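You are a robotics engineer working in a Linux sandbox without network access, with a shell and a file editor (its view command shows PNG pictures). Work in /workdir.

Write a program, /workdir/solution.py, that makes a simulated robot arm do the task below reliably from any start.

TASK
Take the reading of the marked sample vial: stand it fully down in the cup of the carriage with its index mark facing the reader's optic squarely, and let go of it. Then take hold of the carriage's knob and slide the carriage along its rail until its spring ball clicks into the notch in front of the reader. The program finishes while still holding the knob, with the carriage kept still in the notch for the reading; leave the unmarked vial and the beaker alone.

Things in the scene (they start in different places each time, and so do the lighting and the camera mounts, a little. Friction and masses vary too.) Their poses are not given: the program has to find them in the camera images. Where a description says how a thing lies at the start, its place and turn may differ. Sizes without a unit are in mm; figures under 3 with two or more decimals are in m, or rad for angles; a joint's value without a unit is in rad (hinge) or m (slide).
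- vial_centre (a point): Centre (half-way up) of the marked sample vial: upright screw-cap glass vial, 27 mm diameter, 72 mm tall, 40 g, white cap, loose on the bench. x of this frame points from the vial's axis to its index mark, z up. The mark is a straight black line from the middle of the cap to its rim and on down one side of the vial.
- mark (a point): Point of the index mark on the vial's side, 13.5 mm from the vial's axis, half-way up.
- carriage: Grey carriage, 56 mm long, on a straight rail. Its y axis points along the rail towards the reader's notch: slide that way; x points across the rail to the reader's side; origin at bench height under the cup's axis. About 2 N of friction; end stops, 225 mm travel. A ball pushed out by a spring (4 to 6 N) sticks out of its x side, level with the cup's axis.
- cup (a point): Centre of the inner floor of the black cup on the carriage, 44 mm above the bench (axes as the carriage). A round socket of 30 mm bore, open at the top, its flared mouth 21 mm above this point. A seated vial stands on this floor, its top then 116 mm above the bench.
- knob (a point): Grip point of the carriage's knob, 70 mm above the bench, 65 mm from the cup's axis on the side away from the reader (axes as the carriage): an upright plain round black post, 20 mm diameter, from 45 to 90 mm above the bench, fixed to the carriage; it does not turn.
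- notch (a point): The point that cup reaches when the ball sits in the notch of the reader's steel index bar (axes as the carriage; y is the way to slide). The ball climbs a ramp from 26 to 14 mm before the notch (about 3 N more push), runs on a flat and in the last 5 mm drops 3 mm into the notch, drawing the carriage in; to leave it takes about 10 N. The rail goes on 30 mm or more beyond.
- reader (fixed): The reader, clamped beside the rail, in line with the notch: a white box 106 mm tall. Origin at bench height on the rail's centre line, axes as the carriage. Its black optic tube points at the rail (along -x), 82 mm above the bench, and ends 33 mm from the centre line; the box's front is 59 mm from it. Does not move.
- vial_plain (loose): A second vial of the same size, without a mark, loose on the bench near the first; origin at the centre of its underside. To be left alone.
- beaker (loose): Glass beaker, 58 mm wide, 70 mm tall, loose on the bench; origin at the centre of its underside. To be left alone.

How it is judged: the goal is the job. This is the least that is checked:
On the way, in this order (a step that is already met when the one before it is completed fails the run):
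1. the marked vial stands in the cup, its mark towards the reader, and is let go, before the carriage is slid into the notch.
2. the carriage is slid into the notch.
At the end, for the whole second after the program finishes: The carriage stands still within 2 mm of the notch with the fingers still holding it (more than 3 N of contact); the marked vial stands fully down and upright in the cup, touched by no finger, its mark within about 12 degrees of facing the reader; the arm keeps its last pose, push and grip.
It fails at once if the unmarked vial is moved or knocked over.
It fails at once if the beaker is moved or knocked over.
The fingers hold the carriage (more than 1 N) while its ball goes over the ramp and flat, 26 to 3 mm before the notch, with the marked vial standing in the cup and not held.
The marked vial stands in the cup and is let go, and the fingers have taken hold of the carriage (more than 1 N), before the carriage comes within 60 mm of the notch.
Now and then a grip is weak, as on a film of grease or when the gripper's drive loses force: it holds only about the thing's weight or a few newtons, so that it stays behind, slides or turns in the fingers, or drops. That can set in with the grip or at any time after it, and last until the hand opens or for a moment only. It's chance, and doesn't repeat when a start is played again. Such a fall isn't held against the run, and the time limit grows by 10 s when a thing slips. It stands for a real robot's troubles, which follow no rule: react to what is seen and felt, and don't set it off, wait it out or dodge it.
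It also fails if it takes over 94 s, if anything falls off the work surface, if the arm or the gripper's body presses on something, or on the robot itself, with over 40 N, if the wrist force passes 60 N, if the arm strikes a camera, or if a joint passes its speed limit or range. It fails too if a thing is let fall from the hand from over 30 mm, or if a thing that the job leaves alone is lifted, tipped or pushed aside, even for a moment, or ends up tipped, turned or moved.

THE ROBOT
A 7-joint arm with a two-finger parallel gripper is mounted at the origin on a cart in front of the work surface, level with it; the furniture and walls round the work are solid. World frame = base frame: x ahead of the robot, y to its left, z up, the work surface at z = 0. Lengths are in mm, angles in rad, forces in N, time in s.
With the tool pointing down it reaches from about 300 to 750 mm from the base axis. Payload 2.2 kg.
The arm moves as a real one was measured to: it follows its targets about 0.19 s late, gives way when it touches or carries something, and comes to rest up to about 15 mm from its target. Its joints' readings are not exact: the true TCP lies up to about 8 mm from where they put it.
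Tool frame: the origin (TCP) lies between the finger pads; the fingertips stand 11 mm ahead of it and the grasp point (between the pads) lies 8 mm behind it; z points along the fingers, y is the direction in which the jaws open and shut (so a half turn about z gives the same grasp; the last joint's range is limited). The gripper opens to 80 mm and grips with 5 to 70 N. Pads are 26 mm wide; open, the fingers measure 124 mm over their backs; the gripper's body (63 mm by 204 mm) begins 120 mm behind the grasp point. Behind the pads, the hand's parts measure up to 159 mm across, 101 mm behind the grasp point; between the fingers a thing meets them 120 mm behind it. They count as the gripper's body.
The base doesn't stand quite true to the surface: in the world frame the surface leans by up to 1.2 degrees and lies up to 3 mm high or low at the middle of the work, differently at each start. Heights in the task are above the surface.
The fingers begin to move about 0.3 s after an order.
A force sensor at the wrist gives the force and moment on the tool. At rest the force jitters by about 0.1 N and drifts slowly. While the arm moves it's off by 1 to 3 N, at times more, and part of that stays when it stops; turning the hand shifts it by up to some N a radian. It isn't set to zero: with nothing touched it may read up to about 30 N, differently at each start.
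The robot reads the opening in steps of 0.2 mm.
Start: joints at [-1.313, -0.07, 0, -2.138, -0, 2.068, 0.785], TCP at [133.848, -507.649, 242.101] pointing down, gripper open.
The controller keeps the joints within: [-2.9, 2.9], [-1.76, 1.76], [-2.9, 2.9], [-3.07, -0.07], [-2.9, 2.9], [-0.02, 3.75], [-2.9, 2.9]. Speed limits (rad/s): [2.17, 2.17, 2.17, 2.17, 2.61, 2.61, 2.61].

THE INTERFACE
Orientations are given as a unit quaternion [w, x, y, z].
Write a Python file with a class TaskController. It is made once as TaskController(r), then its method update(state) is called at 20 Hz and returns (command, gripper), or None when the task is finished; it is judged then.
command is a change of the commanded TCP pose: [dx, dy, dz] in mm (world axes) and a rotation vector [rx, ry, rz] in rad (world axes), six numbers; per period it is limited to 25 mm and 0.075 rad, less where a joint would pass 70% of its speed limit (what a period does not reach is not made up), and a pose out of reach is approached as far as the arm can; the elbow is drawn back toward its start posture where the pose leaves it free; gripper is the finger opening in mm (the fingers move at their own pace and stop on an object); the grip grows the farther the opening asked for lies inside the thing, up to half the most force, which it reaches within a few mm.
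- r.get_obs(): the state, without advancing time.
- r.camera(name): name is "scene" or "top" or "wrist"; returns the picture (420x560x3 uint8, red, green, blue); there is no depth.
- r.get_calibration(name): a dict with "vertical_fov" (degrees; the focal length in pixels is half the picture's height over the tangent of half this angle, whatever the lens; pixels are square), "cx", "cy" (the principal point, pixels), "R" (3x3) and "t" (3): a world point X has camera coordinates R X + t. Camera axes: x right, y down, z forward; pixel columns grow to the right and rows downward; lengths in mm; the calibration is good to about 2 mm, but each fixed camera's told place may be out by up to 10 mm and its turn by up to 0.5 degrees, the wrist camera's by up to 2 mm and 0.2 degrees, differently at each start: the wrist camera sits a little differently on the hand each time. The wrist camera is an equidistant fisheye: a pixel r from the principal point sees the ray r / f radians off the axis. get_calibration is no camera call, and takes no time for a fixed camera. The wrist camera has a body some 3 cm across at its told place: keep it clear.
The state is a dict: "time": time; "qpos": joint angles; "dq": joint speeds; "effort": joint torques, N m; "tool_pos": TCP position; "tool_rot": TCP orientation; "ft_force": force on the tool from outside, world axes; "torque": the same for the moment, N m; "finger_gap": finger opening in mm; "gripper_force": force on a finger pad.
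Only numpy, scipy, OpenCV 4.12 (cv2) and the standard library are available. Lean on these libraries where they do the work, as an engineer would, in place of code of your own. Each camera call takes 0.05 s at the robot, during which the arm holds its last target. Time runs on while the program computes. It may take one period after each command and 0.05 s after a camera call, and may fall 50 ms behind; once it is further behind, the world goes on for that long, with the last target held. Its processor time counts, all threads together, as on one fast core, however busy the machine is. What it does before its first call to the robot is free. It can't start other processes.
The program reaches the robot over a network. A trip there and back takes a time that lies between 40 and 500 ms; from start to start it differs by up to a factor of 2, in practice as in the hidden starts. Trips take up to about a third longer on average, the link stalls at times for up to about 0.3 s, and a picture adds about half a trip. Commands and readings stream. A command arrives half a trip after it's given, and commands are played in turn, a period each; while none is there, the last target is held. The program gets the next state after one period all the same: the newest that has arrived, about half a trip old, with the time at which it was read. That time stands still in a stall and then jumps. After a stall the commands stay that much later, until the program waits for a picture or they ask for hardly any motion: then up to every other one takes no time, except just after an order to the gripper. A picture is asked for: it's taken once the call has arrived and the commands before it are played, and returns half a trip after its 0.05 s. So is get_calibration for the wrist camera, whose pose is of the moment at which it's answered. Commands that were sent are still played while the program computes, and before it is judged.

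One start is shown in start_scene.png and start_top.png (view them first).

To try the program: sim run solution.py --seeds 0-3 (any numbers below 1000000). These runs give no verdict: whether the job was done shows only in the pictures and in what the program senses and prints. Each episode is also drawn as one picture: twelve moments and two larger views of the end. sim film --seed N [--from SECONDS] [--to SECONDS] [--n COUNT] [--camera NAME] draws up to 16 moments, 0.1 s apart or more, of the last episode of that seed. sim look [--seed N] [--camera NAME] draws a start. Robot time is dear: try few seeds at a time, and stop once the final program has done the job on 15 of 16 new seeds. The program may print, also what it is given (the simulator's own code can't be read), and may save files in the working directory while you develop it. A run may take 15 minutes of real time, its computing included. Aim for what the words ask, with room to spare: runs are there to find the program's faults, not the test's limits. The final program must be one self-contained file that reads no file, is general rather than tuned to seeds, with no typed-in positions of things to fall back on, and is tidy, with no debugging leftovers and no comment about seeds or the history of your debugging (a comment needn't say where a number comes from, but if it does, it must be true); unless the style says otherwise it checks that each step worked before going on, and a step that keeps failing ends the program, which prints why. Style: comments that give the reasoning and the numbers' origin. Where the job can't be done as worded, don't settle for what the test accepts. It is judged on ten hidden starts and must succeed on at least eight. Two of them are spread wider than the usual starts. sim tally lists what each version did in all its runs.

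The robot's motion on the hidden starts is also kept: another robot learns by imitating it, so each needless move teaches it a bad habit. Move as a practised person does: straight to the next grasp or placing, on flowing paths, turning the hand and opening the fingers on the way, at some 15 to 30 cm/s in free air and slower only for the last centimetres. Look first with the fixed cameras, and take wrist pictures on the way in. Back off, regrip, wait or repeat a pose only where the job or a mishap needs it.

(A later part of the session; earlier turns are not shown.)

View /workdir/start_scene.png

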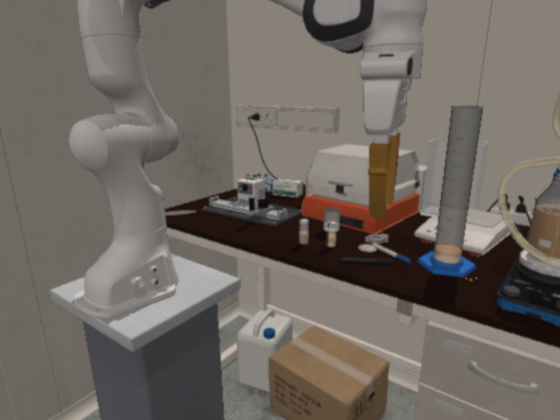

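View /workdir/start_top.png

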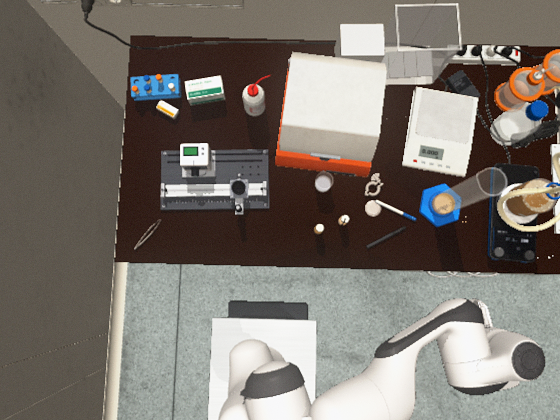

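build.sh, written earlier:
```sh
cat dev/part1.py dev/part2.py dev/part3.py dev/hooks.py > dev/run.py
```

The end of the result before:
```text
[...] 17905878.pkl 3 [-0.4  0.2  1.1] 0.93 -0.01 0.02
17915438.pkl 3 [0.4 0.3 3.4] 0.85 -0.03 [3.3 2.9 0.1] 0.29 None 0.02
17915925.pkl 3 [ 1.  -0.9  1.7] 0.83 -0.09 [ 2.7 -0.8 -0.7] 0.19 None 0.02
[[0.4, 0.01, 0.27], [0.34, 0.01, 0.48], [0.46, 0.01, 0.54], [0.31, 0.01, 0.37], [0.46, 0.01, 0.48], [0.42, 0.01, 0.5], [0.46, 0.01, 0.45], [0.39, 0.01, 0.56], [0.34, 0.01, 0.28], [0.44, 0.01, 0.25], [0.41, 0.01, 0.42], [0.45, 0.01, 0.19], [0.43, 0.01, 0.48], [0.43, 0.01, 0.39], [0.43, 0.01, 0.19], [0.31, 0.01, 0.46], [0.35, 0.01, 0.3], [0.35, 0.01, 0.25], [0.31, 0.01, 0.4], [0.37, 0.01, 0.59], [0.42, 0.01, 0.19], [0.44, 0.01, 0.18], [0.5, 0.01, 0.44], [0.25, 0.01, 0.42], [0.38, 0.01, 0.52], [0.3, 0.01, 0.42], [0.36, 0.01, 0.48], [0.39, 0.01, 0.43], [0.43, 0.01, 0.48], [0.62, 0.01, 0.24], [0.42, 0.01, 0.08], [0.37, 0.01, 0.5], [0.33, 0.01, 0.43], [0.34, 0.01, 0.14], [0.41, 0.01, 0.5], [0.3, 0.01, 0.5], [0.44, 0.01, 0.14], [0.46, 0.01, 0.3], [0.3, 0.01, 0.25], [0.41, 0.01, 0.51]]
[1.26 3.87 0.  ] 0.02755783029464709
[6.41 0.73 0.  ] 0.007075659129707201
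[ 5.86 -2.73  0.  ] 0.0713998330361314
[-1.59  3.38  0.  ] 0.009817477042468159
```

```bash
cd /workdir; cat dev/part1.py
```

```bash
cd /workdir; cat dev/part2.py; cat dev/hooks.py dev/build.sh dev/drop.py
```

```bash
cd /workdir; cat dev/part3.py; sim tally
```

```text
"""Stand the marked vial in the carriage's cup, mark to the reader, and slide it into the notch.

The top camera gives the layout. The wrist camera measures each part again on the way in,
in the frame the joints report, so that most of the joints' error cancels. Contacts are
checked with the wrist force, the finger gap and the wrist camera. Lengths are in mm.
"""
import itertools
from collections import deque, namedtuple

import cv2
import numpy as np
from scipy import ndimage
from scipy.interpolate import CubicHermiteSpline, CubicSpline
from scipy.optimize import least_squares
from scipy.spatial.transform import Rotation

cv2.setNumThreads(1)  # all threads count as processor time

UP = np.array([0.0, 0.0, 1.0])
WORK_CENTRE = np.array([525.0, 0.0, 0.0])  # straight ahead, midway in the arm's reach: where searches are centred

# Sizes from the task description.
VIAL_HEIGHT, VIAL_RADIUS = 72.0, 13.5
CUP_FLOOR, CUP_MOUTH = 44.0, 65.0
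KNOB_OFFSET, KNOB_WIDTH = 65.0, 20.0
READER_TOP, TUBE_HEIGHT = 106.0, 82.0
FINGERTIP, PAD_HALF_WIDTH = 11.0, 13.0

# Sizes measured in wrist pictures. A round part is a stack of (height, radius) rings.
CAP_RINGS = ((VIAL_HEIGHT, 11.8),)
VIAL_RINGS = CAP_RINGS + ((1.0, 11.9),)  # the glass hardly shows: this is the foot of what is in it
CUP_RINGS = ((CUP_MOUTH, 21.6), (40.0, 18.9))
DISPLAY_OFFSET = (101.5, 10.4)           # the reader's display from the notch, in the carriage's axes
RAIL_TOP, RAIL_HALF_WIDTH, TUBE_WIDTH = 20.0, 18.5, 23.0


class Failure(Exception):
    """A step that could not be done; the text says why."""


def heading(angle):
    """Level unit vector(s) at an angle from the world's x axis."""
    angle = np.asarray(angle, float)
    return np.stack([np.cos(angle), np.sin(angle), np.zeros_like(angle)], -1)


def wrap(angle):
    return (angle + np.pi) % (2 * np.pi) - np.pi


def circle(count):
    return np.linspace(0, 2 * np.pi, count, endpoint=False)


def at_height(point, z):
    return np.array([point[0], point[1], z], float)


# ---------------------------------------------------------------------------- seeing

class View:
    """A picture together with the camera that took it."""

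    def __init__(self, image, calibration, rotation, position, fisheye):
        self.image = image.astype(np.float32)
        self.rotation, self.position, self.fisheye = rotation, position, fisheye
        self.focal = image.shape[0] / 2 / np.tan(np.radians(calibration["vertical_fov"]) / 2)
        self.principal = np.array([calibration["cx"], calibration["cy"]])

    def project(self, points):
        local = (points - self.position) @ self.rotation.T
        if self.fisheye:
            off_axis = np.hypot(local[..., 0], local[..., 1]) + 1e-9
            scale = np.arctan2(off_axis, local[..., 2]) / off_axis
        else:
            scale = 1 / local[..., 2]
        return self.focal * scale[..., None] * local[..., :2] + self.principal

    def pixels(self, where):
        """Colours at pixel positions; black outside the picture."""
        flat = where.reshape(-1, where.shape[-2], 2).astype(np.float32)
        return cv2.remap(self.image, flat, None, cv2.INTER_LINEAR).reshape(*where.shape[:-1], 3)

    def colours(self, points):
        return self.pixels(self.project(points))

    def plan(self, centre, half, step):
        """The level square round `centre` seen from straight above: (points, colours)."""
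        ticks = np.arange(-round(half / step), round(half / step) + 1) * step
        x, y = np.meshgrid(ticks, ticks, indexing="ij")
        points = centre + np.stack([x, y, np.zeros_like(x)], -1)
        return points, self.colours(points)


NORMALS = heading(circle(72))


def outline(view, foot, rings, axis=UP):
    """The outermost pixel of a nearly upright round part in each of the directions NORMALS."""
    pixels = view.project(foot + np.vstack([z * axis + radius * NORMALS for z, radius in rings]))
    return pixels[np.argmax(pixels @ NORMALS[:, :2].T, axis=0)]


Fit = namedtuple("Fit", "foot axis share")  # share: how much of the outline was found


def fit_outline(view, guess, rings, light, height_sigma, lean_sigma=0.01, hidden=None):
    """Move a light or dark round part until its outline lies on the picture's edges.

    The blue channel is used, in which the bench and the fingers are both dark. The apparent size
    gives the distance; the guess's height counts as a measurement good to `height_sigma`, and
    the part may lean by about `lean_sigma` over a vial's height.
    """
    normals, place = NORMALS[:, :2], np.r_[guess, 0.0, 0.0]

    def axis(place):
        return np.r_[place[3:] / VIAL_HEIGHT, 1.0]

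    def drawn(place):
        return outline(view, place[:3], rings, axis(place))
    for reach in (5.0, 3.0, 2.0):
        pixels = drawn(place)
        slope = np.stack([np.sum((drawn(place + 0.3 * unit) - pixels) * normals, 1) / 0.3 for unit in np.eye(5)], 1)
        ticks = np.arange(-reach - 1, reach + 1.01, 0.2)
        profile = view.pixels(pixels[:, None] + ticks[:, None] * normals[:, None])[..., 2]
        rise = ndimage.gaussian_filter1d(profile, 3, axis=1, order=1)[:, 5:-5] * (-5 if light else 5)
        offset = ticks[5:-5][rise.argmax(1)]
        seen = np.ones(len(pixels), bool) if hidden is None else ~hidden(pixels)
        used = seen & (rise.max(1) > 4)  # grey levels a pixel: well above the noise

        def misfit(move):
            # Edges more than about a pixel off are outliers and stop pulling.
            edges = 0.7 * np.arctan((offset - slope @ move)[used] / 0.7)
            return np.r_[edges, (place[2] + move[2] - guess[2]) / height_sigma,
                         (place[3:] + move[3:]) / lean_sigma, 1e-3 * move]
        move = least_squares(misfit, np.zeros(5), max_nfev=15).x
        place = place + move
    return Fit(place[:3], axis(place), np.sum(used & (abs(offset - slope @ move) < 0.8)) / max(seen.sum(), 1))


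def whiteness(colours):
    return np.maximum(colours[..., 2] - 0.5 * abs(colours[..., 0] - colours[..., 2]), 0)


def peaks(places, scores, count):
    """The best few places that are a vial's width apart, best first, as (place, score)."""
    found = []
    while len(found) < count and scores.max() > 0.15:
        near = np.linalg.norm(places - places[scores.argmax()], axis=1) < 1.8 * VIAL_RADIUS
        found.append((places[near & (scores > 0.9 * scores.max())].mean(0), scores.max()))
        scores = np.where(near, 0, scores)
    return found


def find_caps(view):
    """(foot, score) of the most vial-like things in the top picture.

    A cap is a colourless light disc with dark bench all round its far side; the vial's
    body shows on the side towards the camera.
    """
    step = 2.5
    points, colours = view.plan(WORK_CENTRE + VIAL_HEIGHT * UP, 450, step)
    white = whiteness(colours)
    smooth, surround = (cv2.GaussianBlur(white, (0, 0), blur / step) for blur in (4, 14))
    spots = points[(surround < 0.75 * smooth) & (smooth > 60)]
    away = np.arctan2(spots[:, 1] - view.position[1], spots[:, 0] - view.position[0])
    inside = view.colours(spots[:, None] + np.vstack([9 * heading(circle(12)), 4 * heading(circle(4))]))
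    inside = np.sort(whiteness(inside), axis=1)[:, 4]  # the mark covers up to a quarter
    rim = view.colours(spots[:, None] + 16.5 * heading(away[:, None] + np.linspace(-1.9, 1.9, 13)))
    rim = np.sort(rim[..., 2], axis=1)[:, -3:].mean(1)
    return peaks(spots - VIAL_HEIGHT * UP, (inside - rim) / (inside + 60), 8)


def find_standing(view, guess):
    """Feet of up to two vials near `guess` in a wrist picture, by the contrast along their outlines."""
    away = np.arctan2(guess[1] - view.position[1], guess[0] - view.position[0])
    arc = np.linspace(-1.5, 1.5, 11)
    outward = heading(away + np.r_[arc, np.pi + arc, np.repeat([np.pi / 2, -np.pi / 2], 4)])
    heights = np.r_[[VIAL_HEIGHT] * 11, [1.0] * 11, [15.0, 28.0, 41.0, 54.0] * 2]  # cap, foot, sides
    places = view.plan(guess, 39, 1.5)[0].reshape(-1, 3)
    inner, outer = (view.colours(places[:, None] + heights[:, None] * UP + radius * outward)[..., 2] + 30
                    for radius in (10.0, 14.5))
    return [foot for foot, _ in peaks(places, np.clip(np.log(inner / outer), -0.2, 0.7).mean(1), 2)]


def rough_mark(view, foot):
    """(angle, darkness from 0 to 1) of the darkest spoke on a cap."""
    angles = circle(72)
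    spokes = foot + VIAL_HEIGHT * UP + np.arange(2.0, 8.6)[:, None, None] * heading(angles)
    grey = view.colours(spokes)[..., 1].mean(0)
    # Against the darker of its two sides, so that the edge of a shadow does not count.
    darkness = 1 - grey / (np.minimum(np.roll(grey, 10), np.roll(grey, -10)) + 1)
    return angles[darkness.argmax()], darkness.max()


def read_mark(view, foot):
    """Direction of the mark in a wrist picture, from the long axis of its pixels, or None."""
    rough, darkness = rough_mark(view, foot)
    if darkness < 0.45:
        return None
    top = foot + VIAL_HEIGHT * UP
    points, colours = view.plan(top, 11, 0.25)
    along, across = (points - top) @ heading(rough), (points - top) @ heading(rough + np.pi / 2)
    grey = colours[..., 1]
    level = cv2.morphologyEx(grey, cv2.MORPH_CLOSE, np.ones((19, 19), np.uint8))  # the cap without the line
    weight = np.clip(0.8 - grey / (level + 1), 0, 0.35) * (abs(across) < 3.5) * (along > 1) * (along < 9.3)
    if weight.sum() < 20:
        return None
    return wrap(rough + np.arctan(np.polyfit(along.ravel(), across.ravel(), 1, w=np.sqrt(weight.ravel()))[0]))


def cup_contrast(view, feet):
    """How much each place looks like the cup: a black ring on the lighter carriage."""
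    middle, rim, outer = (np.log(view.colours(feet[:, None] + 60 * UP + radius * heading(circle(16)))[..., 1] + 10)
                          for radius in (17, 20, 24.5))
    inner = np.minimum(middle, rim)  # a seated vial's cap may cover the middle
    return np.clip(outer - inner, 0, 0.8).mean(1) - 0.3 * (inner.mean(1) - inner.mean(1).min())


Rig = namedtuple("Rig", "angle cup travel")  # carriage's x axis, foot of the cup, way to the notch


def find_rig(view):
    """Find the reader by its green display, then the rail in front of it and the cup on that."""
    points, colours = view.plan(WORK_CENTRE + READER_TOP * UP, 550, 2.5)
    green = colours[..., 1] - np.maximum(colours[..., 0], colours[..., 2])
    labels, count = ndimage.label(green > 18)
    stations = np.arange(-170.0, 50.0, 5.0)[:, None]  # the rail is this long wherever the reader is

    def rail_edges(display, angles, shifts, margin):
        """Brightness just inside the rail's two edges over that just outside them."""
        x, y = heading(angles)[:, None, None], heading(angles + np.pi / 2)[:, None, None]
        line = (at_height(display, RAIL_TOP) + (shifts[:, None, None] - DISPLAY_OFFSET[0]) * x
                + (stations - DISPLAY_OFFSET[1]) * y)
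        sides = [view.colours(line + side * (RAIL_HALF_WIDTH - margin) * x)[..., 2]
                 - view.colours(line + side * (RAIL_HALF_WIDTH + margin) * x)[..., 2] for side in (-1, 1)]
        return np.minimum(*sides).mean(-1) if margin > 3 else np.mean(sides, 0).mean(-1)

    found = []
    for label in range(1, count + 1):
        patch = labels == label
        if 400 < patch.sum() * 2.5 ** 2 < 1600:  # the display measures 38 by 22
            display = np.average(points[patch], axis=0, weights=green[patch])
            score = rail_edges(display, circle(180), np.zeros(1), 7)[:, 0]
            found.append((score.max(), circle(180)[score.argmax()], display))
    if not found or max(f[0] for f in found) < 25:
        raise Failure("the top camera shows no reader beside a rail")
    _, angle, display = max(found, key=lambda f: f[0])
    angles, shifts = angle + np.radians(np.arange(-3, 3.1, 0.2)), np.arange(-5, 5.1, 0.5)
    score = ndimage.gaussian_filter(rail_edges(display, angles, shifts, 2.5), 1)
    i, j = np.unravel_index(score.argmax(), score.shape)
    angle = wrap(angles[i])
    x, y = heading(angle), heading(angle + np.pi / 2)
    notch = at_height(display, 0) + (shifts[j] - DISPLAY_OFFSET[0]) * x - DISPLAY_OFFSET[1] * y
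    places = notch - np.arange(50.0, 205.0)[:, None] * y
    contrast = cup_contrast(view, places)
    if contrast.max() < 0.2:
        raise Failure("the top camera shows no cup on the rail")
    cup = fit_outline(view, places[contrast.argmax()], CUP_RINGS, False, 0.1).foot
    return Rig(angle, cup, (notch - cup) @ y)


def find_vials(view, rig):
    """Standing vials in the top picture as (foot, angle of the mark), the likeliest marked one first."""
    caps = []
    for foot, score in find_caps(view):
        across, along = (foot - rig.cup) @ heading(rig.angle), (foot - rig.cup) @ heading(rig.angle + np.pi / 2)
        on_rig = -80 < across < 140 and -60 < along < rig.travel + 80
        if 300 < np.hypot(*foot[:2]) < 750 and not on_rig and len(caps) < 4:
            foot = fit_outline(view, foot, VIAL_RINGS, True, 0.1).foot
            angle, darkness = rough_mark(view, foot)
            # In trial pictures caps scored about 0.7, clutter up to 0.5, and the mark's darkness was over 0.25.
            caps.append((score + min(darkness, 0.18), foot, angle))
    return [(foot, angle) for _, foot, angle in sorted(caps, key=lambda cap: -cap[0])[:3]]


def find_cup(view, guess, vial):
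    """Foot of the cup near `guess` in a wrist picture, or None. A vial at `vial` may hide part of it."""
    shape = cv2.convexHull(outline(view, vial, ((0, 15.5), (VIAL_HEIGHT, 15.5))).astype(np.float32))

    def hidden(pixels):
        return np.array([cv2.pointPolygonTest(shape, tuple(pixel), False) > 0 for pixel in pixels])
    places = view.plan(guess, 24, 2.0)[0].reshape(-1, 3)
    contrast = cup_contrast(view, places)
    near = np.linalg.norm(places - places[contrast.argmax()], axis=1) < 7
    fit = fit_outline(view, places[near & (contrast > contrast.max() - 0.06)].mean(0),
                      CUP_RINGS, False, 5.0, hidden=hidden)
    if fit.share < 0.8:
        others = [fit_outline(view, start, CUP_RINGS, False, 5.0, hidden=hidden)
                  for start in (guess, at_height(fit.foot, guess[2]))]
        fit = max([fit] + others, key=lambda fit: fit.share)
    log('cupfit', fit.share)
    return fit.foot if fit.share > 0.5 else None


def rail_angle(view, cup, rough):
    """The carriage's x axis in a wrist picture, where it lies a degree or two from the top camera's.

    Averaged along their true directions, the rig's many straight edges stay sharp.
    """
    step, ticks = 0.8, np.arange(-112, 113) * 0.8
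    colours = view.colours(cup + RAIL_TOP * UP + ticks[:, None, None] * heading(rough)
                           + ticks[:, None] * heading(rough + np.pi / 2))
    grey = np.log(colours[..., 2] + 20)
    # The rig is colourless; the fingers, the bench and the void beyond the picture are left out.
    rig = ndimage.minimum_filter(colours[..., 2] > 0.7 * colours[..., 0] + 5, 7)
    turns, sharpness = np.radians(np.arange(-5, 5.01, 0.5)), []
    edges = [(np.gradient(grey, axis=0) * rig, -1), (np.ascontiguousarray((np.gradient(grey, axis=1) * rig).T), 1)]
    for turn in turns:
        sheared = [cv2.warpAffine(edge, np.array([[1, 0, 0], [sign * turn, 1, -sign * turn * ticks[-1] / step]]),
                                  edge.shape, flags=cv2.WARP_INVERSE_MAP | cv2.INTER_LINEAR) for edge, sign in edges]
        sharpness.append(np.sum(ndimage.gaussian_filter1d(np.mean(sheared, 2), 1) ** 2))
    fine = np.linspace(turns[0], turns[-1], 101)
    return rough + fine[CubicSpline(turns, sharpness)(fine).argmax()]


def way_to_tube(view, cup, angle, guess):
    """How far along the rail the optic tube's middle lies from the cup, within 22 of `guess`, or None."""
    x, y, step = heading(angle), heading(angle + np.pi / 2), 0.25
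    ticks = guess + np.arange(-36, 36.1, step)
    lines = cup + TUBE_HEIGHT * UP + np.arange(37.0, 47.0)[:, None, None] * x + ticks[:, None] * y
    rise = ndimage.gaussian_filter1d(np.log(view.colours(lines)[..., 2].mean(0) + 20), 3, order=1)
    sight = cup + TUBE_HEIGHT * UP + guess * y - view.position
    width = round(TUBE_WIDTH * np.hypot(1, sight @ y / sight[2]) / step)  # wider when seen aslant
    falls, rises = ndimage.maximum_filter1d(-rise, 9), ndimage.maximum_filter1d(rise, 9)
    start = np.argmax(np.minimum(falls[:-width], rises[width:]))
    first, last = (np.clip(middle + np.arange(-4, 5), 0, len(ticks) - 1) for middle in (start, start + width))
    first, last = first[rise[first].argmin()], last[rise[last].argmax()]
    return (ticks[first] + ticks[last]) / 2 if min(-rise[first], rise[last]) > 0.01 else None


Held = namedtuple("Held", "foot axis mark")  # the vial's foot, axis and mark direction in the tool frame


def track_held(view, held):
    """How the vial lies in the hand now. A weak grip lets it slide, swing between the pads, and twist."""
    pivot = np.r_[held.foot[:2], 0.0]
    slides, swings = (grid.ravel() for grid in np.meshgrid(np.arange(-10.0, 33.0), np.arange(-12, 13) * 0.02))
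    turns = Rotation.from_euler("y", swings[:, None])
    feet, axes = pivot + turns.apply(held.foot - pivot - slides[:, None] * held.axis), turns.apply(held.axis)
    # The two arcs that stand out: the far half of the cap's rim and the near half of the foot's.
    score = 0
    for (height, radius), middle in ((VIAL_RINGS[0], np.pi), (VIAL_RINGS[1], 0.0)):
        rim = heading(middle + np.linspace(-1.4, 1.4, 15))
        inner, outer = (view.colours(view.tcp + ((feet + height * axes)[:, None] + r * rim) @ view.tool.T)[..., 2]
                        for r in (radius - 0.9, radius + 0.9))
        score = score + np.clip(np.log((inner + 20) / (outer + 20)), -0.1, 0.6).mean(1)
    # Mostly nothing has happened, and the picture on the dark bench was the better one.
    best = np.argmax(score + 0.12 * ((slides == 0) & (swings == 0)))
    foot, axis = feet[best], axes[best]
    mark = read_mark(view, view.tcp + view.tool @ (foot + VIAL_HEIGHT * axis) - VIAL_HEIGHT * UP)
    log('track', slides[best], swings[best], score[best], score[(slides == 0) & (swings == 0)], slides[score.argmax()], swings[score.argmax()], score.max())
    return Held(foot, axis, held.mark if mark is None else heading(mark) @ view.tool)


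def find_fallen(view, first):
    """(centre, direction of the cap) of a lying vial that the `first` top picture did not show, or None."""
    points, colours = view.plan(WORK_CENTRE + VIAL_RADIUS * UP, 450, 2.0)
    before = first.colours(points)
    reach = np.hypot(points[..., 0], points[..., 1])
    changed = ((colours - before).max(-1) > 35) & (reach > 280) & (reach < 750)
    labels, count = ndimage.label(ndimage.binary_opening(ndimage.binary_closing(changed, iterations=2), iterations=3))
    found = []
    for label in range(1, count + 1):
        box = cv2.minAreaRect(points[labels == label][:, :2].astype(np.float32))
        width, length = sorted(box[1])
        if 16 < width < 42 and 50 < length < 90:
            angle = np.radians(box[2] + (0 if box[1][0] > box[1][1] else 90))
            found.append((abs(length - VIAL_HEIGHT) + abs(width - 2 * VIAL_RADIUS), at_height(box[0], 0), angle))
    if not found:
        return None
    _, centre, angle = min(found, key=lambda f: f[0])
    centre, angle = fit_fallen(view, centre, angle)
    # The cap is white, the liquid at the other end yellowish.
    patch = np.array([along * heading(angle) + across * heading(angle + np.pi / 2)
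                      for along in (24, 28, 32) for across in (-7, -3, 3, 7)])
    ahead, behind = (view.colours(centre + VIAL_RADIUS * UP + sign * patch).mean(0) for sign in (1, -1))
    return centre, wrap(angle + (0 if ahead[2] / ahead[0] > behind[2] / behind[0] else np.pi))


def fit_fallen(view, centre, angle):
    """The place and direction near a guess at which a lying vial stands out best from what is round it."""
    sight = centre - view.position
    end = VIAL_HEIGHT / 2 + 11 * abs(sight @ heading(angle) / sight[2])  # seen aslant, an end face adds length
    inner, outer = (np.array([(a, b) for a in range(-28, 29, 8) for b in (-side, side)]
                             + [(a, b) for a in (-tip, tip) for b in (-4, 0, 4)])
                    for side, tip in ((9.5, end - 4), (17.0, end + 5)))
    places = view.plan(centre + VIAL_RADIUS * UP, 21, 1.5)[0].reshape(-1, 1, 3)
    angles, scores = angle + np.radians(np.arange(-15, 16, 3)), []
    for turn in angles:
        axes = np.stack([heading(turn), heading(turn + np.pi / 2)])
        light, dark = (view.colours(places + shape @ axes)[..., 1] + 30 for shape in (inner, outer))
        scores.append(np.clip(np.log(light / dark), 0, 0.7).mean(1))
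    turns, spots = np.nonzero(np.array(scores) > 0.97 * np.max(scores))
    return at_height(places[spots, 0].mean(0), centre[2]), angles[turns].mean()


class Surroundings:
    """Room on the bench, from a top picture: what is lighter than the bench is in the way."""

    STEP, HALF = 3.0, 600.0

    def __init__(self, view, rig, own):
        """`own` are the points at which the marked vial itself shows."""
        self.points, colours = view.plan(WORK_CENTRE + 40 * UP, self.HALF, self.STEP)
        flat = self.points - 40 * UP
        bench = np.percentile(view.plan(own[0], 120, 6.0)[1].reshape(-1, 3), 30, axis=0)
        taken = (cv2.GaussianBlur(colours, (0, 0), 0.7) - bench).max(-1) > 28
        for point in own:
            taken &= np.linalg.norm((flat - point)[..., :2], axis=-1) > 25
        # Before the bench's front edge it is the floor that shows.
        reach = np.hypot(flat[..., 0], flat[..., 1])
        self.front = np.percentile(flat[..., 0][~taken & (reach < 750) & (flat[..., 0] > 200)], 1)
        taken &= flat[..., 0] > self.front + 15
        # Things broader than the beaker are appliances, taken to be tall; the rail's plate is not.
        disc = cv2.getStructuringElement(cv2.MORPH_ELLIPSE, (27, 27))
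        across, along = (flat - rig.cup) @ heading(rig.angle), (flat - rig.cup) @ heading(rig.angle + np.pi / 2)
        plate = (abs(across - 30) < 115) & (along > -105) & (along < rig.travel + 110)
        tall = cv2.morphologyEx((taken & ~plate).astype(np.uint8), cv2.MORPH_OPEN, disc) > 0
        self.to_any = self.distance(~taken)
        self.to_tall = self.distance(~tall) - self.distance(tall)

    def distance(self, mask):
        return cv2.distanceTransform(mask.astype(np.uint8), cv2.DIST_L2, 5) * self.STEP

    def sample(self, field, points):
        cells = (points - self.points[0, 0])[:, :2] / self.STEP
        return ndimage.map_coordinates(field, cells.T, order=1, mode="nearest")

    def crowding(self, foot, yaw):
        """A cost for gripping a standing vial with the hand at `yaw`: 0 with room to spare, about 1 when tight."""
        axes = np.stack([heading(yaw), heading(yaw + np.pi / 2)])
        fingers = np.array([(x, y) for x in (-PAD_HALF_WIDTH, 0, PAD_HALF_WIDTH) for y in (-42, -28, 28, 42)])
        body_and_camera = np.array([(x, y) for x in (-32, 32) for y in (-102, 102)] + [(92, -15), (92, 15)])
        return ((max(0.0, 20 - self.sample(self.to_any, foot + fingers @ axes).min()) / 8) ** 2
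                + (min(0.0, self.sample(self.to_tall, foot + body_and_camera @ axes).min()) / 20) ** 2)

    def overlap(self, centres, radii):
        """How deep the worst of some balls reaches into things, small ones taken as high as the knob's 90."""
        small = np.minimum(radii - self.sample(self.to_any, centres), 90 + radii - centres[:, 2])
        return max(0.0, small.max(), (radii - self.sample(self.to_tall, centres)).max())

    def clear_spots(self):
        """Places well within reach with room all round for the open fingers."""
        spots = self.points[::13, ::13].reshape(-1, 3) - 40 * UP
        reach = np.hypot(spots[:, 0], spots[:, 1])
        return spots[(reach > 380) & (reach < 560) & (spots[:, 0] > self.front + 55) & (self.sample(self.to_any, spots) > 55)]
```

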